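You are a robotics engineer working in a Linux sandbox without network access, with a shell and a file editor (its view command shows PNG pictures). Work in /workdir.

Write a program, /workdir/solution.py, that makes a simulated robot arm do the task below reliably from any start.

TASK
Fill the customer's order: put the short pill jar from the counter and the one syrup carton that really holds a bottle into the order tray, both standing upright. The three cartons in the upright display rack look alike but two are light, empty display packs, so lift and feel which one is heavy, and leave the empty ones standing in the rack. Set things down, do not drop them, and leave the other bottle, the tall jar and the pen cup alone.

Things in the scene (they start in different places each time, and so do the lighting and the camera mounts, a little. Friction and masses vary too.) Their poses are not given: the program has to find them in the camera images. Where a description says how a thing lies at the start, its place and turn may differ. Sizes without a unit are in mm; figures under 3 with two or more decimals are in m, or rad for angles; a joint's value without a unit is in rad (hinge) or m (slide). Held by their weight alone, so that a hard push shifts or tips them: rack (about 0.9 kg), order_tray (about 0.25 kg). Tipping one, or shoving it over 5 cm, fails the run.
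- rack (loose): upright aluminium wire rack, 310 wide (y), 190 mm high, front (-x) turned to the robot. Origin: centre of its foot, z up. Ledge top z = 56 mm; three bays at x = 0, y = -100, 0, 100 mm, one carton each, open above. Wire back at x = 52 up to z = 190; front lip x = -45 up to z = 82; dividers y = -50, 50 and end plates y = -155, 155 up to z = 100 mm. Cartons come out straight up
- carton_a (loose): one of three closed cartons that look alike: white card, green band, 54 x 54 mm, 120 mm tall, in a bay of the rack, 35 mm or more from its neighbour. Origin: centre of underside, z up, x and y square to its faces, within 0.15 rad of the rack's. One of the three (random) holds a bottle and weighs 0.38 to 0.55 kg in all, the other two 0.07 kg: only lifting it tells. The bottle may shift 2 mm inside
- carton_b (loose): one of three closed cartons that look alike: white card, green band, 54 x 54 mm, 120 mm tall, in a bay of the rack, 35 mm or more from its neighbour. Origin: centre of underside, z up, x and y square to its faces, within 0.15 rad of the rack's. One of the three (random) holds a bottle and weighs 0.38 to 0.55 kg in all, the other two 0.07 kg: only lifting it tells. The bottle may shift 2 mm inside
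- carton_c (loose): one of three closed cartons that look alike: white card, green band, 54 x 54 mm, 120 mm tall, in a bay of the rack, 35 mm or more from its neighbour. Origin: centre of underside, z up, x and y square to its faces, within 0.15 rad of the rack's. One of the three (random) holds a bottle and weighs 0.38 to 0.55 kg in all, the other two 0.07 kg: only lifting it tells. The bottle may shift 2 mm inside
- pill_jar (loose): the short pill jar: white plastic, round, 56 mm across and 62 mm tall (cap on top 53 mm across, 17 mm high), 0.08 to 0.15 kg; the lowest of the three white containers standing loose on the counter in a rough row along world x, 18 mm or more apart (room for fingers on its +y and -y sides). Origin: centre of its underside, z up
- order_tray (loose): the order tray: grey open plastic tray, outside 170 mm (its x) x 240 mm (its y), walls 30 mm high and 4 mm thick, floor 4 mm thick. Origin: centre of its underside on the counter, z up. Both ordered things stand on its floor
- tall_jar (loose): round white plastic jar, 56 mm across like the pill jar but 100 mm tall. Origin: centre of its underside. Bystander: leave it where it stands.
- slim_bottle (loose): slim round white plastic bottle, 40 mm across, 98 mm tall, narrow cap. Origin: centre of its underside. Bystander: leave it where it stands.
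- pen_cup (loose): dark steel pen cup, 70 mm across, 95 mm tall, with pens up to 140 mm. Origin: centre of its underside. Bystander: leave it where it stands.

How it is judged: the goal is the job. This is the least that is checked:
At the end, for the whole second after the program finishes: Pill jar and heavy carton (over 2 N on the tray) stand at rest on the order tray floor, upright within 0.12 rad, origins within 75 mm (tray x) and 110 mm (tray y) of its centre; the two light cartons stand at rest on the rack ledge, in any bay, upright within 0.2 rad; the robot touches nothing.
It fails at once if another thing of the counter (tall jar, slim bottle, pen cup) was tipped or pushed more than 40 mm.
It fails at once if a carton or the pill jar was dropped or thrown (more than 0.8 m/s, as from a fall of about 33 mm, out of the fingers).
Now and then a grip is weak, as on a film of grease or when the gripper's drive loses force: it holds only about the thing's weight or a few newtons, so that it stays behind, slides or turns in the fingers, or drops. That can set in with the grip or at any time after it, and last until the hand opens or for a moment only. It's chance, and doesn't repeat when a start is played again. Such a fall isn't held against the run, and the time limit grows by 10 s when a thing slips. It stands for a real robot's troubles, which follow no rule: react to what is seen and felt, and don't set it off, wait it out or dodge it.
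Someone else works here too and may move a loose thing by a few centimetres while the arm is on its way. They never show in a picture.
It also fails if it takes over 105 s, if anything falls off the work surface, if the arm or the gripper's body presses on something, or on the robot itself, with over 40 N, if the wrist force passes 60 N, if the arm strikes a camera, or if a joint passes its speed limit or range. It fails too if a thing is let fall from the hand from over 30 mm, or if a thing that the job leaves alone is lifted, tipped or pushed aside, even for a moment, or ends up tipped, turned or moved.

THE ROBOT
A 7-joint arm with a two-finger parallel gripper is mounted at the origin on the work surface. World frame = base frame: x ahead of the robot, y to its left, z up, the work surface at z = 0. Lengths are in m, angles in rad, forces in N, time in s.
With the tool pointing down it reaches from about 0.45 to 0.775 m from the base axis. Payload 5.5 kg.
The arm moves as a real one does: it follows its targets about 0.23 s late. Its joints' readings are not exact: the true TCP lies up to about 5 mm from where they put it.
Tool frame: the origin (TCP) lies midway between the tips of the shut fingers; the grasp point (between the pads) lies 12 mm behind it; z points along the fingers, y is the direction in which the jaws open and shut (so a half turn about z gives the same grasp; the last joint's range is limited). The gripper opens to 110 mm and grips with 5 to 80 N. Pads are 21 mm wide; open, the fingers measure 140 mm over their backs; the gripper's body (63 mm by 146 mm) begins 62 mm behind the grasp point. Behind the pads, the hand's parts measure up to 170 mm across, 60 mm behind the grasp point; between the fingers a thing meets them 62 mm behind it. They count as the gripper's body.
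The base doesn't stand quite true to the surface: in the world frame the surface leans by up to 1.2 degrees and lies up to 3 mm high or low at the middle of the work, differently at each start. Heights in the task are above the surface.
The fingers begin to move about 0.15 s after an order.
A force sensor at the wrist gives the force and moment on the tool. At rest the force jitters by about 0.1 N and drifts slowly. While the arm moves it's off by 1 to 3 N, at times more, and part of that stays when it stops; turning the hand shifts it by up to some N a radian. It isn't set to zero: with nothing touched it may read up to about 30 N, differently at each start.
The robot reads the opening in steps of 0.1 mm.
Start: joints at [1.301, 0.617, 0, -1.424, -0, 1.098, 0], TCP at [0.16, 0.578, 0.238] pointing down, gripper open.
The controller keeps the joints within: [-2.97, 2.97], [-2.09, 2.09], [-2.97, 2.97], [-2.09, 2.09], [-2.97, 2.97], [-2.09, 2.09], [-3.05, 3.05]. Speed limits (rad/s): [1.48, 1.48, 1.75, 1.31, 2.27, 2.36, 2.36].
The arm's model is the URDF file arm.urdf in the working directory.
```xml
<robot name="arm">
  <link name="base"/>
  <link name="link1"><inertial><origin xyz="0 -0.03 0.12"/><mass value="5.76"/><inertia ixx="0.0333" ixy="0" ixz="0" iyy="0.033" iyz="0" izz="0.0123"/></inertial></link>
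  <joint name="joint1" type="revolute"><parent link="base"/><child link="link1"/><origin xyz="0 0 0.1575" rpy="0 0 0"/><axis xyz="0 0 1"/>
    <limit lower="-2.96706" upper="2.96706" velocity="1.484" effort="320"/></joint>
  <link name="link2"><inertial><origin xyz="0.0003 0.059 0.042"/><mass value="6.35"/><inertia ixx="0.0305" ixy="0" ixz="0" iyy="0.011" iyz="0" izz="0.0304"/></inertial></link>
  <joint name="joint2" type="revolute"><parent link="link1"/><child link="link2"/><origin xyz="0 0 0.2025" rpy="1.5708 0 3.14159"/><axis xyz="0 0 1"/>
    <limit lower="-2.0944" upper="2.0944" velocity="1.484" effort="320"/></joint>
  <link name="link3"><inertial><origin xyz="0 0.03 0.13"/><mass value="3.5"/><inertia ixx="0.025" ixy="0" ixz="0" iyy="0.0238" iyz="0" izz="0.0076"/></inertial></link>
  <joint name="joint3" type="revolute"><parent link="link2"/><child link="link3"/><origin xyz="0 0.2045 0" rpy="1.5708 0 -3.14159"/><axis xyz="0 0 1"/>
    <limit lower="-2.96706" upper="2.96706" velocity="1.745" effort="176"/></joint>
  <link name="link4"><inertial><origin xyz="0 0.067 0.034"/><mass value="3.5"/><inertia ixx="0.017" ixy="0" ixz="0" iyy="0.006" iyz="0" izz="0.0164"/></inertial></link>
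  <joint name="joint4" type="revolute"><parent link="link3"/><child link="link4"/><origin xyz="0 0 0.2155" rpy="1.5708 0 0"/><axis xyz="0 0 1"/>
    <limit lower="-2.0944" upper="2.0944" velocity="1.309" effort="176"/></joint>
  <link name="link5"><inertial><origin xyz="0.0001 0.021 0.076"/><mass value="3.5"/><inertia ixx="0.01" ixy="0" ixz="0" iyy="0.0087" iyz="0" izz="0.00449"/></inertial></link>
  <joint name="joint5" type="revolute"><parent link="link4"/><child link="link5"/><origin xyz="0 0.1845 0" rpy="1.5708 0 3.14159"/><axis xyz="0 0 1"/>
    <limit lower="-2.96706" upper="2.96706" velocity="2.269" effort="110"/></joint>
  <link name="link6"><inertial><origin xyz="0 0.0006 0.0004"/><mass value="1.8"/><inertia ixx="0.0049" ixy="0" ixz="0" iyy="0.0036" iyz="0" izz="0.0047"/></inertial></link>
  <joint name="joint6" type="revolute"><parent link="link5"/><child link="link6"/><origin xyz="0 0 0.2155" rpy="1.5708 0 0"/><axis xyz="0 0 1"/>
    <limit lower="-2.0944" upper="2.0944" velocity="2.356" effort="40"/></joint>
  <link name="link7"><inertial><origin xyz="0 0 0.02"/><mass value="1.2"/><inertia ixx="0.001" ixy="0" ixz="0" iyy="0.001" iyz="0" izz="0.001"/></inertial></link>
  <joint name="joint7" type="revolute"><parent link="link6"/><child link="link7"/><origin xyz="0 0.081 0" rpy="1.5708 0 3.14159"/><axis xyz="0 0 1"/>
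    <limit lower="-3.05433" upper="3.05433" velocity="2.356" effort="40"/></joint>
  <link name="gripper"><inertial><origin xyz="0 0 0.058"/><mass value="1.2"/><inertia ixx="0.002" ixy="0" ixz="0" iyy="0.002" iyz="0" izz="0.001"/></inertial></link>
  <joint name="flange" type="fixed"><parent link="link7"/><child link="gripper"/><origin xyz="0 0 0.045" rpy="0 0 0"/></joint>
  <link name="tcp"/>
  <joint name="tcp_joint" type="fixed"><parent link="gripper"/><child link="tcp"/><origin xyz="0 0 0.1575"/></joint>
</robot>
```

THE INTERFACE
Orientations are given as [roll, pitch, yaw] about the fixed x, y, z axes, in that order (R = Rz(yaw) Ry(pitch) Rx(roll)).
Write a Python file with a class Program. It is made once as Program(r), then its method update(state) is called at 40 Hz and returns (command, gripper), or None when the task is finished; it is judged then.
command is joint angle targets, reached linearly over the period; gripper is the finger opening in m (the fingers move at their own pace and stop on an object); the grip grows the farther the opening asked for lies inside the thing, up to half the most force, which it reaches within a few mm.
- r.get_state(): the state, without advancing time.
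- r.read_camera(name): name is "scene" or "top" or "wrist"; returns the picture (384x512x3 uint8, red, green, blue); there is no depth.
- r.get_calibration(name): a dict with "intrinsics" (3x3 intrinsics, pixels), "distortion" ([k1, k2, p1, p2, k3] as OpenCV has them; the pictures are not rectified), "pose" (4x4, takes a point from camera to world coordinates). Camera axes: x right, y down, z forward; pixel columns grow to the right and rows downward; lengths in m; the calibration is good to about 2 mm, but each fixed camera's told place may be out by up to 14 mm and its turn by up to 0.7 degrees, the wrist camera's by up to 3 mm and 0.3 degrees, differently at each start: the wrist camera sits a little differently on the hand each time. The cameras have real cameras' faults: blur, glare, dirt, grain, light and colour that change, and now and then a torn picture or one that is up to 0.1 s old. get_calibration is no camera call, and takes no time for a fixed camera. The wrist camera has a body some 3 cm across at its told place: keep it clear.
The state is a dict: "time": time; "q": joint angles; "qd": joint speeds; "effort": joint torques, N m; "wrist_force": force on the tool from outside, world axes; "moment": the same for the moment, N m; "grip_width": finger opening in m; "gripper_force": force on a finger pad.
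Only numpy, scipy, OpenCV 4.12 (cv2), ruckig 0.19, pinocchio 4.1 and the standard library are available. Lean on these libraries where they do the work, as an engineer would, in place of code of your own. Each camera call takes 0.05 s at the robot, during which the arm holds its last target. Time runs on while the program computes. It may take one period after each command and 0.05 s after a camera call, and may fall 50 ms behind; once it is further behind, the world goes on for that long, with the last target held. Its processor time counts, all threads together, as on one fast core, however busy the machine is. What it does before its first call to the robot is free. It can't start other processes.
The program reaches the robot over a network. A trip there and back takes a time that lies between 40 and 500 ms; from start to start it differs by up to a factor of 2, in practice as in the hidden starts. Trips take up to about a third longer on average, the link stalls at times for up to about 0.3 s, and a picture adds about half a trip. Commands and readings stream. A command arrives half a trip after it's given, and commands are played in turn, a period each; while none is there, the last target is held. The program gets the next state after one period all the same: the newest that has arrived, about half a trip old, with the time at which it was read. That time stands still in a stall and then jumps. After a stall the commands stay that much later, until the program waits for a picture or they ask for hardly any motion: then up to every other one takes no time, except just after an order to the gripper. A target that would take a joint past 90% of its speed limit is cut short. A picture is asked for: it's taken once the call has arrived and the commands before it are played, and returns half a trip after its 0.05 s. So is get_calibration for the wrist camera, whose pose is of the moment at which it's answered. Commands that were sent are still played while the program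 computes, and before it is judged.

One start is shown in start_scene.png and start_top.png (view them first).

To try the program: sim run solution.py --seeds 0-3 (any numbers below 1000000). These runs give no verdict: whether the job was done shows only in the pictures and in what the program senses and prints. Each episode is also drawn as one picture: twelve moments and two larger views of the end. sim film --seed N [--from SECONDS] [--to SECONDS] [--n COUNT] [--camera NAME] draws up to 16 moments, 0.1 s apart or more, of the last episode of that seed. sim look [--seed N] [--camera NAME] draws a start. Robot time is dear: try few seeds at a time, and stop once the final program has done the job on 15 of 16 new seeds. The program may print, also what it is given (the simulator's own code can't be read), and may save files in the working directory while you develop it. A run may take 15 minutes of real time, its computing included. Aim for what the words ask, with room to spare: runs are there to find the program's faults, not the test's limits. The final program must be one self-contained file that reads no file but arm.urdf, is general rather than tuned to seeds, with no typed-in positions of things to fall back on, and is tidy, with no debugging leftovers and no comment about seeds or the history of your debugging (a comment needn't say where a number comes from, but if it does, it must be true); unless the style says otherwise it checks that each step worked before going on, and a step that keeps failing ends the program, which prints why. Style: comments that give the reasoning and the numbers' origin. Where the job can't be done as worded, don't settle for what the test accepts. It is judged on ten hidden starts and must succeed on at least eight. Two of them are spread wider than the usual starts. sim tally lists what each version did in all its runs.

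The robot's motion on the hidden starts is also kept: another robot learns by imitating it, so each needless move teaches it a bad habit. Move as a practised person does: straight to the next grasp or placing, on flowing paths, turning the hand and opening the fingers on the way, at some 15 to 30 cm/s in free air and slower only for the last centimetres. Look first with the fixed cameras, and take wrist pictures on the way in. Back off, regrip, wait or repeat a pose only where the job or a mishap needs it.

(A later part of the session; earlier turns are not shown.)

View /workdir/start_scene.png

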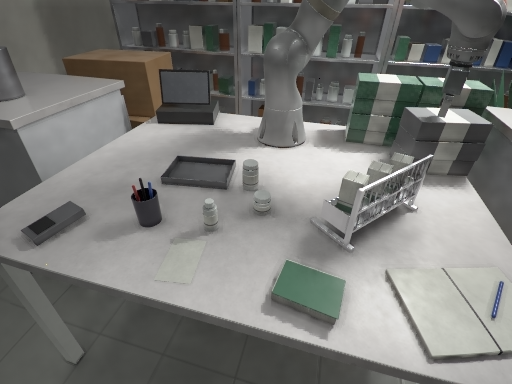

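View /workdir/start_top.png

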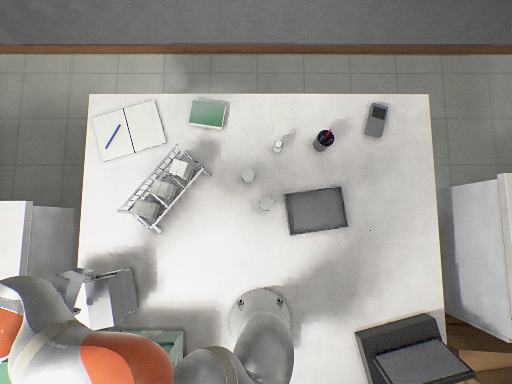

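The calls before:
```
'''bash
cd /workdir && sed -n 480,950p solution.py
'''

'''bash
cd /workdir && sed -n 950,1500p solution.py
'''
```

```text
                found.append((score, p - top, a))
    # One top can give several fits, shifted along its seam: keep its best.
    return [f for f in found if not any(g[0] > f[0] and level(g[1] - f[1]) < CARTON_WIDTH for g in found)]


def find_round(view, name, near, reach):
    """Standing containers of one kind, by their caps."""
    radius, height, top = ROUND[name]
    front = bearing(view.eye - near)
    # Under the hand's shadow a cap can be darker than the counter, so no polarity.
    cap = [arc(top, height, 48), arc(top + 0.0005, height - CAP_HEIGHT, 14, GROOVE, front, 0.9)]
    label = [arc(radius, share * height, 6, GROOVE, front, 0.8) for share in LABEL]
    found = []
    for _, p, _ in view.search(np.vstack(cap + label)[::2], grid(near, reach, 0.0025), [0.0], 2.5, 3, 0.008):
        score, p, _ = view.fit(np.vstack(cap), p, 0.0, turns=False)
        if score > 0.85 * MATCH and abs(p[2] - near[2]) < 0.018:  # half the jars' difference in height
            found.append((score, p, 0.0))
    return found


def find_lying(view, thing, near, reach):
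    """A toppled carton or pill jar, flat or with one end on the tray's wall. Here a
    place is its middle, and its lean is given as a fourth item."""
    side = carton_side() if thing.is_carton else jar_side()
    flat = turned(side, rot_y(np.pi / 2))
    found = []
    for _, p, a in view.search(flat[::2], grid(near, reach, 0.004), np.arange(0, 2 * np.pi, 0.12), 3.0, 4, 0.012):
        ray = (p - view.eye) / (p - view.eye)[2]
        places = np.vstack([grid(p + dz * ray, 0.006, 0.0012) for dz in (-0.01, 0, 0.01)])
        for half_turn in (0, np.pi):  # at the first search's blur the jar's two ends look alike
            _, q, b = view.search(flat, places, a + half_turn + np.linspace(-0.1, 0.1, 5), 1.0)[0]
            found.append((*view.fit(flat, q, b), np.pi / 2))
    found = [f for f in found if abs(f[1][2] - near[2]) < 0.035]
    if found and thing.is_carton:
        _, p, a, _ = max(found, key=first)
        for lean in np.pi / 2 + np.array([-0.3, -0.15, 0.15, 0.3]):
            score, q, b = view.fit(turned(side, rot_y(lean)), p, a)
            found.append((score - 0.02, q, b, lean))  # flat is likelier
    return [f for f in found if f[0] > MATCH]


def find_tray(view, near, yaw, reach):
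    """The tray, by its rim."""
    # With the rim's inner edge in the model, that edge cannot pass for the outer one.
    model = np.vstack([tray_rim(20), rectangle(*(TRAY_HALF - TRAY_WALL), TRAY_RIM, 8)])
    rough = view.search(tray_rim(12), grid(near, reach, 0.005), yaw + np.arange(-0.36, 0.37, 0.06), 4.0, 2, 0.012)
    options = []
    for _, p, a in rough:
        ray = p + TRAY_RIM * UP - view.eye
        places = np.vstack([grid(p + dz * ray / ray[2], 0.006, 0.002) for dz in (-0.008, -0.004, 0, 0.004, 0.008)])
        options += view.search(model, places, a + np.linspace(-0.04, 0.04, 5), None)
    found = view.fit(model, *max(options, key=first)[1:])
    return [found] if found[0] > MATCH else []


# ======================================================================= Arm and paths

def turn_of(pose):
    return rot_z(pose[3]) @ rot_y(pose[4])


def raised(pose, rise):
    return pose + [0, 0, rise, 0, 0]


def at_z(pose, z):
    return raised(pose, z - pose[2])


class Path:
    """Straight legs between poses, with rounded corners, by arc length."""

    METRIC = np.array([1, 1, 1, 0.2, 0.2])  # a radian counts as 0.2 m: 1.4 rad/s at full speed

    def __init__(self, poses, rounding=0.05):
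        corners = [poses[0]]
        for pose in poses[1:]:
            if np.linalg.norm((pose - corners[-1]) * self.METRIC) > 1e-5:
                corners.append(pose)
        legs = np.linalg.norm(np.diff(corners, axis=0) * self.METRIC, axis=1)
        u = np.linspace(0, 1, 60)[:, None]
        points = [corners[0]]
        for i in range(1, len(corners) - 1):  # a leg between two corners gives each a half
            before = min(rounding / legs[i - 1], 1.0 if i == 1 else 0.5)
            after = min(rounding / legs[i], 1.0 if i == len(corners) - 2 else 0.5)
            points.append(corners[i] + (1 - u) ** 2 * before * (corners[i - 1] - corners[i])
                          + u ** 2 * after * (corners[i + 1] - corners[i]))
        self.points = np.vstack(points + [poses[-1]])
        self.s = np.r_[0, np.cumsum(np.linalg.norm(np.diff(self.points, axis=0) * self.METRIC, axis=1))]
        self.length = self.s[-1]

    def at(self, s):
        return np.stack([np.interp(s, self.s, column) for column in self.points.T], axis=-1)

    def samples(self, step=0.025):
        return self.at(np.linspace(0, self.length, int(self.length / step) + 2))


class Arm:
    """Kinematics of the grasp point. Joint 3 is kept at zero: the elbow stays up."""

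    def __init__(self):
        self.model = pin.buildModelFromUrdf("arm.urdf")
        tcp = self.model.frames[self.model.getFrameId("tcp")]
        grasp = tcp.placement * pin.SE3(np.diag([-1.0, 1.0, -1.0]), -TIP * UP)
        self.frame = self.model.addFrame(pin.Frame("grasp", tcp.parentJoint, grasp, pin.OP_FRAME))
        self.data = self.model.createData()

    def hand(self, q):
        """The hand's frame (4x4): origin at the grasp point, z back along the fingers."""
        pin.framesForwardKinematics(self.model, self.data, q)
        return self.data.oMf[self.frame].homogeneous

    def pose(self, q):
        hand = self.hand(q)
        return np.r_[hand[:3, 3], bearing(hand[:3, 0]), np.arcsin(-hand[2, 0])]

    def solve(self, q, pose, rounds=2):
        """Newton steps from q towards a pose; returns the joints and the error before the last."""
        goal = turn_of(pose)
        for _ in range(rounds):
            now = self.hand(q)
            error = np.r_[pose[:3] - now[:3, 3], pin.log3(goal @ now[:3, :3].T), -q[2]]
            J = np.vstack([pin.computeFrameJacobian(self.model, self.data, q, self.frame,
                                                    pin.LOCAL_WORLD_ALIGNED), np.eye(7)[2]])
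            q = q + np.linalg.solve(J.T @ J + 1e-6 * np.eye(7), J.T @ error)
        return q, np.linalg.norm(error)

    def follow(self, q, path):
        """Joints along a path, or None if it nears a limit or straightens the wrist
        (joint 6 at zero is singular)."""
        joints = []
        for pose in path.samples():
            q, error = self.solve(q, pose, 3)
            if error > 1e-3 or q[5] < 0.2 or np.any(np.abs(q) > self.model.upperPositionLimit - 0.03):
                return None
            joints.append(q)
        return np.array(joints)

    def reaches(self, pose, rise):
        """Whether the hand can come straight down to a pose from rise above it."""
        for p in (pose, raised(pose, rise)):
            # From the URDF: the wrist is 0.2715 behind the grasp point, and from 0.412
            # (elbow at its limit) to 0.82 from the shoulder, which is 0.36 high.
            if not 0.425 < np.linalg.norm(p[:3] + 0.2715 * turn_of(p)[:, 2] - 0.36 * UP) < 0.805:
                return False
        spin = bearing(pose) - pose[3]
        if abs(spin) > 2.8:
            return False
        if pose[4] == 0:
            return True
        q = np.array([bearing(pose), 0.6, 0, -1.4, 0, np.pi - 2.0, spin])  # mid reach, pointing down
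        start = np.r_[self.hand(q)[:3, 3], pose[3], 0]
        return self.follow(q, Path([start, raised(pose, rise), pose], 0.01)) is not None


def box_points(x, y, z, step=0.02):
    """Points on the edges of a box that spans the ranges x, y, z."""
    axes = [np.linspace(a, b, int(np.ceil(abs(b - a) / step)) + 1) for a, b in (x, y, z)]
    points = np.array(list(itertools.product(*axes)))
    return points[sum(np.isin(points[:, i], axes[i][[0, -1]]) for i in range(3)) >= 2]


def finger_points(opening, top):
    return [box_points((-PAD_HALF, PAD_HALF), (side * opening / 2, side * (opening / 2 + FINGER)),
                       (-PAD_END, top), 0.025) for side in (-1, 1)]


@functools.cache
def hand_points(opening):
    """The parts of the hand that could meet something, in the hand's frame."""
    return np.vstack([
        *finger_points(opening, 0.03),
        box_points((-0.0315, 0.0315), (-0.085, 0.085), (0.06, 0.06)),
        box_points((-0.0315, 0.0315), (-0.073, 0.073), (0.13, 0.13), 0.05),
        box_points((0.058, 0.094), (-0.018, 0.018), (0.107, 0.143), 0.04),  # about the camera's told place
        arc(0.07, 0.19, 8)[:, :3], arc(0.09, 0.27, 8)[:, :3]])  # an allowance for the arm's wrist


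def placed(poses, points):
    """The hand's points in the world, for each pose."""
    return np.array([pose[:3] + points @ turn_of(pose).T for pose in poses], np.float32)


def clearances(world, blocks):
    """Least gap between each set of world points and each block. A block is a rounded
    upright prism: x, y, yaw, half length, half width, radius, top."""
    x, y, yaw, hx, hy, radius, top = np.array(blocks, np.float32).T[:, :, None]
    dx, dy = world[:, None, :, 0] - x, world[:, None, :, 1] - y
    u = np.maximum(np.abs(dx * np.cos(yaw) + dy * np.sin(yaw)) - hx, 0)
    v = np.maximum(np.abs(dy * np.cos(yaw) - dx * np.sin(yaw)) - hy, 0)
    return np.maximum(np.sqrt(u * u + v * v) - radius, world[:, None, :, 2] - top).min(axis=2)


# ======================================================================= The job

@dataclass(eq=False)
class Thing:
    name: str
    place: np.ndarray  # its origin: the centre of the underside
    yaw: float
    lean: float = 0.0  # of its axis towards its +x: about pi / 2 when it has toppled
    weight: float = 0.0
    close_up: bool = False  # measured by the wrist camera, not only by the fixed ones
    lost: bool = False  # it has to be looked for; place is a guess

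    @property
    def is_carton(self):
        return self.name in CARTONS

    @property
    def in_rack(self):
        return self.is_carton and not self.lean and self.place[2] > 0.6 * LEDGE

    @property
    def size(self):
        """Width and height of a thing to be picked up."""
        return (CARTON_WIDTH, CARTON_HEIGHT) if self.is_carton else (JAR_WIDTH, JAR_HEIGHT)

    @property
    def give(self):
        return CARTON_GIVE if self.is_carton else JAR_GIVE

    @property
    def most_tilt(self):
        """How far the hand can lean while standing it in the tray: its body must clear
        the rim, and it holds the carton higher than the jar."""
        return 1.15 if self.is_carton else 0.98

    @property
    def turn(self):
        return rot_z(self.yaw) @ rot_y(self.lean)

    @property
    def middle(self):
        return self.place + self.size[1] / 2 * self.turn[:, 2]

    def lies(self, middle, yaw, lean):
        self.yaw, self.lean = yaw, lean
        self.place = middle - self.size[1] / 2 * self.turn[:, 2]

    def outline(self):
        """World points on the edges of a thing to be picked up."""
        h, height = self.size[0] / 2, self.size[1]
        points = box_points((-h, h), (-h, h), (0, height), 0.03) if self.is_carton else \
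            np.vstack([arc(h, z, 12)[:, :3] for z in (0, height)])
        return self.place + points @ self.turn.T

    def blocks(self):
        """What it takes up, as blocks for clearances()."""
        if self.lean:
            width, height = self.size
            parts = [(height / 2, 0, height / 2, width / 2, 0, self.outline()[:, 2].max() - self.place[2])]
        elif self.name == "rack":  # wire back, front lip, end plates and dividers
            parts = [(0.052, 0, 0, 0.155, 0.006, 0.19), (-0.045, 0, 0, 0.155, 0.002, 0.082)]
            parts += [(0, y, 0.05, 0, 0.002, 0.1) for y in (-0.155, -0.05, 0.05, 0.155)]
        elif self.name == "tray":
            hx, hy = TRAY_HALF - TRAY_WALL / 2
            parts = [(x, 0, 0, hy, TRAY_WALL / 2, TRAY_RIM) for x in (-hx, hx)]
            parts += [(0, y, hx, 0, TRAY_WALL / 2, TRAY_RIM) for y in (-hy, hy)]
        elif self.is_carton:
            parts = [(0, 0, CARTON_WIDTH / 2, CARTON_WIDTH / 2, 0, CARTON_HEIGHT)]
        elif self.name == "pen cup":  # the pens lean out a little
            parts = [(0, 0, 0, 0, ROUND[self.name][0] + 0.01, PEN_TOP)]
        else:
            parts = [(0, 0, 0, 0, *ROUND[self.name][:2])]
        doubt = 0.0 if self.close_up else 0.008  # two of the top camera's pixels
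        return [(*(self.place + rot_z(self.yaw) @ [x, y, 0])[:2], self.yaw, hx, hy, radius + doubt,
                 self.place[2] + top) for x, y, hx, hy, radius, top in parts]


@dataclass
class Load:
    """How the held thing sits in the hand's frame, and how it is gripped."""
    thing: Thing
    points: np.ndarray
    foot: np.ndarray
    axis: np.ndarray
    rest: np.ndarray  # the pose at which it was grasped
    force: float = FIRM
    ordered: float = 0.0  # when that force was ordered
    reached: float = FIRM  # how much of it has been felt
    slid: float = 0.0

    @property
    def from_above(self):
        """Whether it was grasped standing, by an upright hand."""
        return self.rest[4] == 0 and not self.thing.lean

    @property
    def can_stand(self):
        return abs(np.arctan2(self.axis[0], self.axis[2])) < self.thing.most_tilt

    @property
    def tilt(self):
        """The hand's tilt for setting it down: upright if it can be, else flat."""
        upright = -np.arctan2(self.axis[0], self.axis[2])
        return round(upright if self.can_stand else upright - np.sign(upright) * np.pi / 2, 6)


class Program:
    """The steps are generators: they yield one (joint targets, opening) per period."""

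    def __init__(self, r):
        self.r, self.arm = r, Arm()
        self.state, self.recent = None, deque(maxlen=80)
        self.q = self.pose = self.opening = None  # as last ordered
        self.lens, self.mount, self.mount_checked = None, None, False
        self.things, self.load, self.delivered, self.floor_felt = {}, None, [], False
        self.shifts, self.far_error = [], np.zeros(3)
        self.script = self.run()

    def update(self, state):
        self.state = state
        if not self.recent or state["time"] > self.recent[-1]["time"]:  # time stands still in a stall
            self.recent.append(state)
        if self.load:
            self.meter_grip()
        try:
            return next(self.script, None)
        except Failure as why:
            print(f"Stopped: {why}.")
            return None

    # ---- Feeling

    def latest(self, count):
        return list(self.recent)[-count:]

    def upward(self, count):
        """The upward force on the hand: the median of the latest readings."""
        return float(np.median([s["wrist_force"][2] for s in self.latest(count)]))

    def where(self, state):
        return self.arm.hand(state["q"])[:3, 3]

    def behind(self):
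        """How far the hand still is from where it was sent."""
        return np.linalg.norm(self.where(self.state) - self.pose[:3])

    def dropped(self):
        """Whether the fingers have closed to the opening asked for and feel nothing."""
        return self.load is not None and self.state["grip_width"] < self.opening + 0.001 and \
            all(s["gripper_force"] < NO_GRIP for s in self.latest(5))

    def weak(self):
        """Whether the pads have lost half their force."""
        return all(s["gripper_force"] < self.load.reached / 2 for s in self.latest(3))

    def slack(self):
        """The opening at which the pads would just touch the held thing. It is read anew
        each time, since the jar may have slid on to its narrower cap."""
        return self.state["grip_width"] + self.load.thing.give * self.state["gripper_force"] / FIRM

    def grip(self, force, slack=None):
        """Order a grip force, by how far inside the held thing the opening is asked for."""
        load = self.load
        load.force, load.ordered, load.reached = force, self.state["time"], min(load.reached, force)
        self.opening = load.thing.size[0] - SQUEEZE if force == FIRM else \
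            (slack or self.slack()) - force / GRIP_STIFFNESS

    def ease_grip(self):
        """A grip that is weak already is only kept from turning firm again."""
        self.grip(EASY_MOST if self.weak() else max(EASY, EASY_PER_WEIGHT * self.load.thing.weight))

    def meter_grip(self):
        """Once an order has had time to act, correct it by the force on the pads."""
        load, felt = self.load, self.state["gripper_force"]
        load.reached = max(load.reached, min(felt, load.force))
        if load.force < FIRM and self.state["time"] > load.ordered + ORDER_TIME and abs(felt - load.force) > 2.5:
            # The bounds, about a step of the width reading, keep a late reading from being
            # answered by letting go, and a weak drive by a deep squeeze.
            slack = np.clip(self.opening + felt / GRIP_STIFFNESS, self.slack() - 0.00015, self.slack() + 0.00015)
            self.grip(load.force, slack)

    # ---- Moving

    def hold(self, done, patience=2.0):
        """Stand still until done(), or for at most patience seconds; returns done()."""
        for _ in range(int(patience / DT)):
            if done():
                return True
            yield self.q, self.opening
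        return done()

    def move(self, path, speed, slow_for=0.0, slow_speed=SLOW, stop=None):
        """Flow along a path, its last slow_for metres at slow_speed. If stop() turns
        true on the way, brake on the path and return True."""
        if path.length < 1e-4:
            return False
        joints = self.arm.follow(self.q, path)
        if joints is None:
            raise Mishap("the arm cannot reach there")
        # Near full reach a joint would pass 60% of its speed limit. The path is timed as if
        # it were that much longer there, so only that stretch is slower.
        s = np.linspace(0, path.length, len(joints))
        share = np.max(np.abs(np.gradient(joints, s, axis=0)) / self.arm.model.velocityLimit, axis=1) * speed
        stretch = gaussian_filter1d(maximum_filter1d(np.maximum(share / 0.6, 1), 3), 1, mode="nearest")
        fine = np.linspace(0, path.length, 500)
        timed = cumulative_trapezoid(np.interp(fine, s, stretch), fine, initial=0)
        stages = [(timed[-1], 0.0, slow_speed if slow_for else speed)]
        if 0 < slow_for < path.length - 0.005:
            stages.insert(0, (np.interp(path.length - slow_for, fine, timed), slow_speed, speed))
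        timing, now, step = ruckig.Ruckig(1, DT), ruckig.InputParameter(1), ruckig.OutputParameter(1)
        now.max_acceleration, now.max_jerk = [ACCELERATION], [JERK]
        stopped = False
        for end, end_speed, top_speed in stages:
            now.target_position, now.target_velocity, now.max_velocity = [end], [end_speed], [top_speed]
            result = ruckig.Result.Working
            while result == ruckig.Result.Working:
                if not stopped and stop and stop():
                    stopped = True
                    now.control_interface, now.target_velocity = ruckig.ControlInterface.Velocity, [0.0]
                result = timing.update(now, step)
                step.pass_to_input(now)
                self.pose, before = path.at(np.interp(step.new_position[0], timed, fine)), self.q
                self.q, _ = self.arm.solve(before, self.pose)
                yield self.q + LEAD * (self.q - before) / DT, self.opening
            if stopped:
                break
        return stopped

    def blocks(self, without=None):
        held = self.load and self.load.thing
        return [b for thing in self.things.values() if thing not in (without, held) for b in thing.blocks()]

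    def body(self, opening):
        """Points of the hand and of what it holds."""
        return np.vstack([hand_points(opening), self.load.points]) if self.load else hand_points(opening)

    def travel(self, goal, least_rise=0.0, stop=None):
        """Go to goal by the lowest arch that keeps clear of everything. An empty hand
        sets its opening on the way."""
        start, points, blocks = self.pose, self.body(OPEN), self.blocks()
        # Any container might have been moved, so always cross above their height.
        low = [max(p[2], OVER_JARS - (points @ turn_of(p).T)[:, 2].min()) for p in (start, goal)]
        low[0] = max(low[0], start[2] + least_rise)
        # The straight line must not pass nearer to the base than the arm can fold.
        middle = (start + goal) / 2
        bulge = min(0.46, level(start), level(goal)) / level(middle)
        middle[:2] *= bulge
        ends = clearances(placed([start, goal], points), blocks)

        def on_the_way():
            if not self.load and self.pose[2] > min(start[2] + 0.02, low[0] - 0.005):
                self.opening = OPEN
            return stop and stop()

        rises = itertools.product(np.arange(0, 0.19, 0.03), np.arange(0, 0.14, 0.045))
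        for out, back in sorted(rises, key=lambda h: h[0] + 2 * h[1]):
            vias = [at_z(start, low[0] + out), at_z(goal, low[1] + back)]
            if bulge > 1.01:
                vias.insert(1, at_z(middle, (vias[0][2] + vias[1][2]) / 2))
            path = Path([start, *vias, goal])
            samples = path.samples()
            # What is already near at either end must be left behind, not grazed.
            near = [gap - 0.003 + 0.25 * level(samples - end)[:, None] for gap, end in zip(ends, (start, goal))]
            clear = np.all(clearances(placed(samples, points), blocks) >= np.minimum(MARGIN, np.minimum(*near)))
            if clear and self.arm.follow(self.q, path) is not None:
                # Short hops have tight corners.
                return (yield from self.move(path, FAST if path.length > 0.2 else APPROACH, stop=on_the_way))
        raise Mishap("there is no clear way")

    def descend(self, goal, slow_for, slow_speed, limit):
        """Swing in over goal and go down to it, unless the hand is pushed up by more than
        limit. Returns the height at which that happened, or None."""
        free, touch, eased = self.upward(6), None, False

        def stop():
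            nonlocal touch, eased
            # The grip is eased late, so that a greasy one has only a short way to let fall:
```

```text
            # The grip is eased late, so that a greasy one has only a short way to let fall:
            # 50 mm take the arm about the 0.3 s that the fingers need.
            if self.load and not eased and self.pose[2] < goal[2] + slow_for + 0.05:
                self.ease_grip()
                eased = True
            if touch is None and self.upward(3) - free > limit:
                touch = self.where(self.recent[-2])[2]
            return touch is not None or self.dropped()

        corner = at_z(goal, max(goal[2], self.pose[2] - 0.012))
        if not (yield from self.move(Path([self.pose, corner, goal], 0.035), APPROACH, slow_for, slow_speed, stop)):
            # The next order takes a trip and more to act, by when the arm has arrived.
            yield from self.hold(lambda: stop() or self.behind() < 0.003)
        return touch

    def roomiest(self, poses, costs, points, blocks, enough, rise):
        """The reachable pose with the most room; with enough of it, the cost decides.
        Costs are in metres of room."""
        world = placed(poses, points)
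        room = clearances(world, blocks).min(axis=1)
        # The hand's own points come first; they must also stay off the counter.
        room = np.minimum(room, world[:, :len(hand_points(OPEN)), 2].min(axis=1))
        for i in np.argsort(np.array(costs) - np.minimum(room, enough)):
            if room[i] < -0.008:  # more than the blocks' allowances
                break
            if self.arm.reaches(poses[i], rise):
                return poses[i]
        raise Mishap("the hand has no room or reach there")

    # ---- Looking

    def fixed_view(self, name):
        calibration = self.r.get_calibration(name)
        return View(self.r.read_camera(name), calibration, calibration["pose"], 0.6)

    def wrist_view(self, within=0.003):
        """Readings are a trip old by the time the picture is taken; in that time the last
        3 mm of a move shrink to under one."""
        yield from self.hold(lambda: self.behind() < within)
        picture = self.r.read_camera("wrist")
        state = self.r.get_state()
        view = WristView(picture, self.lens, self.arm.hand(state["q"]), self.mount, state["grip_width"])
        if not self.mount_checked and not self.load and (error := view.mount_error()) is not None:
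            view.eye += view.turn @ error
            self.mount[:3, 3] += error
            self.mount_checked = True
        view.hide_body()
        if not self.load:
            view.hide_fingers()
        return view

    def look(self, sight, within=0.003):
        """What sight(view) returns, or None; a spoilt picture gets two more chances."""
        for _ in range(3):
            found = sight((yield from self.wrist_view(within)))
            if found is not None:
                return found
        return None

    def viewpoint(self, place, yaw, z, back=0.015):
        """Looking down on a place, set back so that the fingers do not hide it."""
        pose = np.r_[(place - back * rot_z(yaw)[:, 0])[:2], z, yaw, 0]
        rise = z + 0.2715 - 0.36  # of the wrist over the shoulder, as in Arm.reaches
        pose[:2] *= np.clip(level(pose), *np.sqrt(np.array([0.435, 0.795]) ** 2 - rise ** 2)) / level(pose)
        return pose

    def measured(self, thing, place, yaw):
        """Take over a wrist measurement. Things seen only from afar are corrected by the
        top camera's error, taken as the median of all first measurements' shifts."""
        if not thing.close_up:
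            self.shifts.append(place - thing.place + self.far_error)
            error = np.median(self.shifts, axis=0) * [1, 1, 0]
            error *= 0.02 / max(level(error), 0.02)  # more than this is likelier a thing moved
            for other in self.things.values():
                if not other.close_up:
                    other.place = other.place + error - self.far_error
            self.far_error = error
        thing.place, thing.yaw, thing.close_up = place, yaw, True

    def sight_thing(self, view, thing):
        """Update a thing about to be picked up; returns it, or None if it is not seen."""
        if thing.lean:
            found = find_lying(view, thing, thing.middle, 0.04)
            if found:
                thing.lies(*max(found, key=first)[1:])
            jar = self.things["pill jar"]  # it may have been moved, and be in the fingers' way
            beside = [] if thing is jar else find_round(view, jar.name, jar.place, 0.045)
            if beside and max(beside, key=first)[0] > CLEAR_MATCH:
                jar.place = max(beside, key=first)[1]
            return thing if found else None
        return self.sight_carton(view, thing) if thing.is_carton else self.sight_containers(view)

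    def sight_carton(self, view, carton):
        """A carton in the rack also shows where the rack and the other cartons are."""
        found = find_cartons(view, carton.place, 0.06, carton.yaw)
        if not found:
            return None
        rack = self.things["rack"]
        # If the rack was moved by half a bay two may be as near: an end bay's is the outer.
        outward = np.sign(BAYS[CARTONS.index(carton.name)]) * rot_z(rack.yaw)[:, 1]
        clear = [f for f in found if f[0] > max(map(first, found)) - 0.2]
        _, place, yaw = min(clear, key=lambda f: level(f[1] - carton.place) - outward @ f[1])
        group = [t for t in self.things.values() if t is rack or t.in_rack] if carton.in_rack else []
        offsets = [t.place - carton.place for t in group]
        self.measured(carton, place, carton.yaw + wrap(yaw - carton.yaw, np.pi / 2))
        for thing, offset in zip(group, offsets):
            thing.place, thing.close_up = place + offset, True
        return carton

    def sight_containers(self, view):
        """Update the pill jar and its neighbours. The cap's apparent size gives its height,
        which confirms that it is the short jar."""
        jar, tall = self.things["pill jar"], self.things["tall jar"]
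        found = {name: find_round(view, name, self.things[name].place, 0.065 if name == jar.name else 0.03)
                 for name in CONTAINERS}
        if max(map(first, found[jar.name]), default=0) < 0.55:
            found[tall.name] += find_round(view, tall.name, jar.place, 0.065)
        # Neighbours are often half hidden, so they count only by what they exceed MATCH.
        places = share_out({name: [(0.0, None)] + [(f[0] - (0 if name == jar.name else MATCH), f[1]) for f in fs]
                            for name, fs in found.items()})
        best = {name: max(fs, key=first, default=(0, None)) for name, fs in found.items()}
        score, place = best[tall.name][:2]
        if score > max(MATCH, best[jar.name][0]) and level(place - jar.place) < min(0.04, level(place - tall.place)):
            jar.place, jar.close_up = tall.place, False
            tall.place, tall.close_up = place, True
            raise Mishap("that one is the tall jar")
        for name, place in places.items():
            self.measured(self.things[name], place, 0.0)
        return jar if jar.name in places else None

    def sight_tray(self, view, *in_the_way):
        """Update the tray, and what stands in it; returns it, or None if it is not seen."""
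        tray = self.things["tray"]
        if self.load:
            view.hide_fingers()
            view.hide(self.load.points)
        for thing in (*self.delivered, *in_the_way):
            view.hide_points(thing.outline())
        found = find_tray(view, tray.place, tray.yaw, 0.07)
        if not found:
            return None
        _, place, yaw = found[0]
        # Once something has been set down its height is known by touch. Until then it
        # cannot be further out than the counter's lean allows; fits were measured 3 mm low.
        z = tray.place[2] if self.floor_felt else np.clip(place[2] + 0.003, -0.012, 0.012)
        place = place + (z - place[2]) * (place - view.eye) / (place - view.eye)[2]
        if level(place - tray.place) > 0.012:  # moved, not just measured anew
            for thing in self.delivered:
                thing.place = place + rot_z(yaw - tray.yaw) @ (thing.place - tray.place)
                thing.yaw += yaw - tray.yaw
        self.measured(tray, place, yaw)
        return tray

    def sight_slide(self, view):
        """How far a thing grasped from above has slid down between the fingers, from
        where its top shows; None if that is unclear."""
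        load = self.load
        model = carton_in_hand() if load.thing.is_carton else jar_in_hand()
        top = load.foot + (load.slid + load.thing.size[1]) * UP
        # Sliding down and lying further forward look much alike, but the second is
        # known from the look before the grasp.
        steps = np.array(list(itertools.product(np.linspace(-0.002, 0.002, 5), np.linspace(-0.002, 0.002, 5),
                                                np.arange(-0.036, 0.007, 0.001))))
        places = view.origin + (top + steps) @ view.turn.T
        best = view.match(model, places, view.turn, 1.2).argmax()
        # The hand shades the top, so its lines are fainter than in other views.
        if view.quality(model, places[best], view.turn) < 0.6 * MATCH:
            return None
        return max(0.0, -steps[best, 2])

    def sightings(self, view, thing, near, reach):
        """(quality, place, yaw) for a thing standing on the counter or in the tray."""
        if thing.is_carton:
            return find_cartons(view, near * [1, 1, 0], reach)
        return find_round(view, thing.name, near * [1, 1, 0], reach)

    def search(self, thing):
        """Look from higher up for a thing that fell or is not where it was: first where it
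        should be, then around there."""
        guess = thing.middle * [1, 1, 0]
        others = [t for t in self.things.values() if t is not thing and t.name not in ("rack", "tray")]
        for offset in ((0, 0), (0, -0.2), (-0.17, 0), (0, 0.2), (0.17, 0), (0, 0)):
            place = guess + rot_z(bearing(guess)) @ [*offset, 0]
            yield from self.travel(self.viewpoint(place, bearing(place), 0.29, 0.0))
            view = yield from self.wrist_view()
            lying = find_lying(view, thing, place + thing.size[0] / 2 * UP, 0.17)
            standing = self.sightings(view, thing, place, 0.17)
            if thing.is_carton and level(place - self.things["rack"].place) < 0.25:
                standing += find_cartons(view, place + LEDGE * UP, 0.12)
            # Parts of other things, and the stripe of a lying thing, can pass for a top.
            taken = [t.place for t in others] + [f[1] for f in lying if f[0] > CLEAR_MATCH]
            found = [(*f, 0.0) for f in standing if f[0] > CLEAR_MATCH and all(level(f[1] - p) > 0.05 for p in taken)]
            found += [f for f in lying if f[0] > CLEAR_MATCH or all(level(f[1] - t.place) > 0.06 for t in others)]
            if found:
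                _, place, yaw, lean = max(found, key=first)
                thing.place, thing.lean, thing.close_up, thing.lost = place, 0.0, True, False
                thing.yaw = self.things["rack"].yaw + wrap(yaw - self.things["rack"].yaw, np.pi / 2)
                if lean:
                    thing.lies(place, yaw, lean)
                # The fall may have pushed the tray, and a leaning hand cannot look at it later.
                tray = self.things["tray"]
                if lean or level(place - tray.place) < 0.2:
                    yield from self.travel(self.viewpoint(tray.place, tray.yaw, 0.27))
                    yield from self.look(lambda view: self.sight_tray(view, thing))
                return
        raise Failure(f"the {thing.name} is nowhere to be seen")

    # ---- Handling

    def grasp_pose(self, thing):
        """The grasp with most room for the hand and least turning."""
        if thing.in_rack:  # the jaws only fit along the row
            return np.r_[thing.place + CARTON_GRIP * UP, thing.yaw, 0]
        poses, costs = [], []
        if thing.lean:
            # Leaning towards the thing's top, the hand will lean the other way once the
            # thing is upright. Where it cannot lean enough, any grasp serves to lay the
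            # thing down in a better direction. The carton's end must stay short of the palm.
            point = thing.place + (0.08 if thing.is_carton else 0.033) * thing.turn[:, 2]
            lifts = (0.004, 0.014) if thing.is_carton else (0.0, 0.006)
            for side, tilt, lift in itertools.product((1, -1), np.arange(-3, 7) * 0.16, lifts):
                yaw = bearing(point) + wrap(thing.yaw + (side < 0) * np.pi - bearing(point), 2 * np.pi)
                poses.append(np.r_[point + lift * UP, yaw, side * tilt])
                stands = thing.lean - tilt < thing.most_tilt
                cost = 0.005 * abs(tilt - BEST_LEAN) if stands else 0.016 + 0.005 * abs(tilt)
                costs.append(cost + 0.2 * lift + 0.001 * abs(yaw - bearing(point)))
        else:
            point = thing.place + (CARTON_GRIP if thing.is_carton else JAR_GRIP) * UP
            square = bearing(point) + wrap(thing.yaw - bearing(point), np.pi / 2)
            yaws = square + np.pi / 2 * np.arange(-1, 2) if thing.is_carton else np.arange(-1.6, 1.61, 0.1)
            # Leaning is only for what the upright hand cannot reach.
            upright = self.arm.reaches(np.r_[point, square, 0], 0.1)
            for yaw, tilt in itertools.product(yaws, (0,) if upright else (-0.3, 0.3, -0.6, 0.6)):
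                poses.append(np.r_[point, yaw, tilt])
                costs.append(0.004 * abs(yaw - self.pose[3]) + 0.01 * abs(tilt))
        return self.roomiest(poses, costs, hand_points(OPEN), self.blocks(thing), 0.015, 0.1)

    def grasp(self, thing):
        """Come in over a thing, look, go down and close on it. Returns the upward force
        on the empty hand there."""
        # The fingertips pass 28 mm over the wire back, or over the jars.
        height = max(thing.outline()[:, 2].max() + 0.055, OVER_JARS + PAD_END + (0.05 if thing.lean else 0))
        try:
            yaw = self.grasp_pose(thing)[3]
        except Mishap:  # seen from afar, the room may look tighter than it is
            yaw = bearing(thing.place)
        # The hand starts just above a stack of boxes, so its first move begins upwards.
        yield from self.travel(self.viewpoint(thing.middle, yaw, height), least_rise=0.0 if self.shifts else 0.03)
        if not (yield from self.look(lambda view: self.sight_thing(view, thing))):
            thing.lost = True
            raise Mishap(f"the {thing.name} is not where it was")
        pose = self.grasp_pose(thing)
        if pose[4] or abs(pose[3] - self.pose[3]) > 0.7:  # too much of a turn to make on the way down
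            yield from self.travel(raised(pose, 0.1))
        if (yield from self.descend(pose, 0.015, SLOW, 1.5 * TOUCH)) is not None:
            raise Mishap(f"the hand met something on its way down to the {thing.name}")
        self.opening, since = thing.size[0] - SQUEEZE, self.state["time"]
        closed = yield from self.hold(lambda: all(s["gripper_force"] > NO_GRIP for s in self.latest(3)), 1.5)
        yield from self.hold(lambda: np.ptp([s["grip_width"] for s in self.latest(2)]) < 0.0003, 0.5)
        if not closed or abs(self.state["grip_width"] - thing.size[0]) > 0.005:
            yield from self.release()
            raise Mishap(f"the fingers did not close squarely on the {thing.name}")
        turn = turn_of(pose)
        self.load = Load(thing, (thing.outline() - pose[:3]) @ turn, (thing.place - pose[:3]) @ turn,
                         thing.turn[:, 2] @ turn, pose)
        # The arm is at rest while the fingers close, before they touch.
        free = [s for s in self.recent if s["time"] >= since and s["grip_width"] > OPEN - 0.004]
        return np.median([s["wrist_force"][2] for s in free[-6:] or self.latest(1)])

    def release(self):
        self.opening, self.load = LET_GO, None
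        if not (yield from self.hold(lambda: self.state["grip_width"] > JAR_WIDTH + 0.003)):
            raise Failure("the fingers do not open")

    def put_back(self, slid):
        """Stand the held thing where it was grasped and let go. If it slid, the hand goes
        that much less far, short of 4 mm for the picture's error."""
        rest = self.load.rest
        back = raised(rest, np.clip((slid or 0) - 0.004, 0.0, self.pose[2] - rest[2]))
        yield from self.descend(back, TEST_LIFT, SLOW, TOUCH)
        yield from self.check_held()
        yield from self.release()

    def weigh(self, carton):
        """Lift a carton a little. A heavy one is kept in the hand, a light one put back."""
        if carton.lost:
            yield from self.search(carton)
        free = yield from self.grasp(carton)
        self.grip(EASY_MOST)  # several times what the heaviest needs, and safe for putting back
        yield from self.move(Path([self.pose, raised(self.pose, TEST_LIFT)]), APPROACH)
        # A heavy carton that stays behind in a weak grip would feel light: see that it rose.
        slid = yield from self.look(self.sight_slide, 0.01)
        since = self.r.get_state()["time"]
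        yield from self.hold(lambda: self.state["time"] > since + 0.12 and self.behind() < 0.0005)
        weight = free - self.upward(5)
        if self.dropped() or (self.weak() if slid is None else slid > 0.005):
            yield from self.put_back(slid)
            raise Mishap(f"the {carton.name} did not come up with the hand")
        print(f"The {carton.name} weighs {weight:.1f} N.")
        sure = abs(weight - HEAVY) > UNSURE or carton.weight != 0
        carton.weight = (weight + (carton.weight or weight)) / 2
        if sure and carton.weight > HEAVY:
            return True
        yield from self.put_back(slid)
        if not sure:
            raise Mishap(f"the {carton.name}'s weight is unclear")
        return False

    def spot(self):
        """The hand's pose for setting the held thing down in the tray: the carton at the
        end away from the jars, and the jar 124 mm from it, where the hand fits between."""
        load, tray, blocks = self.load, self.things["tray"], self.blocks()
        near_end = np.sign((self.things["tall jar"].place - tray.place) @ rot_z(tray.yaw)[:, 1])
        wish = near_end * (-0.066 if load.thing.is_carton else 0.058)
        turns = (0, -0.4, 0.4, -0.8, 0.8, -1.57, 1.57) if load.from_above else np.arange(-7, 5) * np.pi / 6
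        # The carton should also leave the jar its place, by standing square and at its end.
        strict = load.thing.is_carton and load.can_stand
        poses, costs, retakes = [], [], []
        for turn in turns:
            hand = np.r_[tray.place, tray.yaw + turn, load.tilt]
            points = load.points @ turn_of(hand).T
            hand[:3] -= [*points.mean(0)[:2], points[:, 2].min() - TRAY_WALL]
            cost = 0.003 * abs(hand[3] - self.pose[3]) + 0.002 * abs(turn)
            if strict:
                cost += 0.006 * abs(wrap(turn, np.pi / 2))
            retake = np.r_[hand[:3], bearing(turn_of(hand) @ load.axis), BEST_LEAN]
            if not (load.can_stand or self.arm.reaches(retake, 0.1)):
                continue
            for x, share in itertools.product((0, -0.02, 0.02, -0.04, 0.04), (1, 1.15, 0.75, 0, -1)):
                shift = np.r_[rot_z(tray.yaw) @ [x, share * wish, 0], 0, 0]
                poses.append(hand + shift)
                retakes.append(retake + shift)
                costs.append(cost + 0.1 * abs(x) + (0.015 if strict else 0.004) * abs(share - 1))
        if not poses:
            raise Mishap("the hand has no room or reach there")
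        if not load.can_stand:  # it is laid down to be taken again, so that grasp needs room too
            room = clearances(placed(retakes, hand_points(OPEN)), blocks).min(axis=1)
            costs = costs - 2 * np.minimum(room, 0.008)
        return self.roomiest(poses, costs, self.body(LET_GO), blocks, 0.008, OVER_JARS)

    def check_held(self):
        """If the fingers are empty, note where the thing left them and ask for another try."""
        if self.dropped():
            load, thing = self.load, self.load.thing
            state = next((s for s in reversed(self.recent) if s["gripper_force"] > NO_GRIP), self.recent[0])
            below = self.where(state) + turn_of(self.pose) @ load.foot
            # It leaves the pads after 30 to 45 mm of sliding: up to there it just stayed behind.
            if level(below - thing.place) > 0.01 or below[2] - thing.place[2] > 0.06:
                thing.place, thing.lean, thing.lost = below * [1, 1, 0], 0.0, True
            yield from self.release()
            raise Mishap(f"the {thing.name} slipped out of the fingers")

    def deliver(self):
        """Carry the held thing to the tray and stand it there."""
        load, thing, tray = self.load, self.load.thing, self.things["tray"]
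        weak_at_once = False

        def stop():
            # A grip that is weak before the thing has left its place is better taken anew.
            # Later the tray is the nearest safe place, so the carry goes on.
            nonlocal weak_at_once
            weak_at_once |= self.weak() and level(self.pose - load.rest) < 0.005
            return weak_at_once or self.dropped()

        self.grip(FIRM)
        yield from self.travel(raised(self.spot(), OVER_JARS - TRAY_WALL), stop=stop)
        if weak_at_once:
            slid = self.sight_slide((yield from self.wrist_view())) if load.from_above else None
            yield from self.check_held()
            yield from self.put_back(slid)
            raise Mishap(f"the grip on the {thing.name} is weak")
        yield from self.check_held()
        if load.from_above or not tray.close_up:  # a leaning hand's camera faces away
            view = yield from self.wrist_view()
            if load.from_above and (slid := self.sight_slide(view)) is not None and slid > 0.002:
                load.points, load.foot = (p - (slid - load.slid) * UP for p in (load.points, load.foot))
                load.slid = slid
            if not (self.sight_tray(view) or (yield from self.look(self.sight_tray)) or tray.close_up):
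                raise Mishap("the wrist camera does not show the tray")
        # The floor's height is known to 9 mm from pictures and to 4 mm once felt; a
        # thing picked up lying sits less surely in the hand.
        doubt = (0.005 if self.floor_felt else 0.009) + (0.006 if thing.lean else 0)
        pose, beyond = self.spot(), doubt + 0.008
        touch = yield from self.descend(raised(pose, -beyond), doubt + beyond, CREEP, TOUCH)
        yield from self.check_held()
        if touch is not None and touch > pose[2] + doubt + 0.009:
            yield from self.move(Path([self.pose, at_z(self.pose, pose[2] + OVER_JARS)]), APPROACH, stop=self.dropped)
            yield from self.check_held()
            raise Mishap(f"the {thing.name} met something above the tray's floor")
        thing.place = pose[:3] + turn_of(pose) @ load.foot
        if touch is not None and not thing.lean:
            thing.place[2] += touch - pose[2]
            tray.place[2], self.floor_felt = thing.place[2] - TRAY_WALL, True
        thing.yaw = pose[3] if load.can_stand else bearing(turn_of(pose) @ load.axis)
        thing.lean = 0.0 if load.can_stand else np.pi / 2
        yield from self.release()
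        # In a weak grip it meets the floor without force; then only a look can tell.
        if touch is None:
            thing.lost = True
            raise Mishap(f"the {thing.name} was not felt to stand")

    def in_tray(self, thing):
        tray = self.things["tray"]
        offset = (thing.place - tray.place) @ rot_z(tray.yaw)
        return not thing.lean and np.all(np.abs(offset[:2]) < TRAY_HALF - 0.02)

    def bring(self, thing):
        """Get a thing into the tray, from wherever it is now."""
        if thing.lost:
            yield from self.search(thing)
        if self.load or not self.in_tray(thing):
            if not self.load:
                yield from self.grasp(thing)
            yield from self.deliver()
        if thing.lean:
            raise Mishap(f"the {thing.name} still lies, and needs a new grasp")
        self.delivered.append(thing)

    def missing(self):
        """Rise clear of the tray and look: which of the delivered things do not stand in it?"""
        tray = self.things["tray"]
        yield from self.travel(self.viewpoint(tray.place, self.pose[3], 0.25, 0.025))
        unseen = list(self.delivered)

        def sight(view):
            unseen[:] = [t for t in unseen if not self.sightings(view, t, t.place, 0.02)]
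            return None if unseen else True

        yield from self.look(sight)
        return unseen

    def attempt(self, step, *args):
        """Run a step; after a mishap, run it again from how things are then."""
        for _ in range(6):
            try:
                return (yield from step(*args))
            except Mishap as what:
                why = str(what)
                print(f"Mishap: {why}.")
        raise Failure(f"after six tries, {why}")

    def begin(self):
        layout = survey(self.fixed_view("top"), self.fixed_view("scene"))
        self.things = {name: Thing(name, *found) for name, found in layout.items()}
        yield self.q, self.opening

    def run(self):
        self.q, self.opening = self.state["q"].copy(), self.state["grip_width"]
        self.pose = self.arm.pose(self.q)
        self.lens = self.r.get_calibration("wrist")
        self.mount = np.linalg.inv(self.arm.hand(self.q)) @ self.lens["pose"]
        yield from self.attempt(self.begin)

        # If all three feel light, one was misjudged: go back along the row.
        for name in CARTONS + CARTONS[1::-1]:
            carton = self.things[name]
            carton.weight = 0.0
            if (yield from self.attempt(self.weigh, carton)):
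                break
        else:
            raise Failure("no carton is heavy")

        wanted = [carton, self.things["pill jar"]]
        for _ in range(3):
            for thing in wanted:
                yield from self.attempt(self.bring, thing)
            wanted = yield from self.attempt(self.missing)
            for thing in wanted:
                print(f"Mishap: the {thing.name} does not stand where it was put.")
                self.delivered.remove(thing)
                thing.lost = True
            if not wanted:
                print("The order is in the tray.")
                return
        raise Failure("the order cannot be confirmed in the tray")
```

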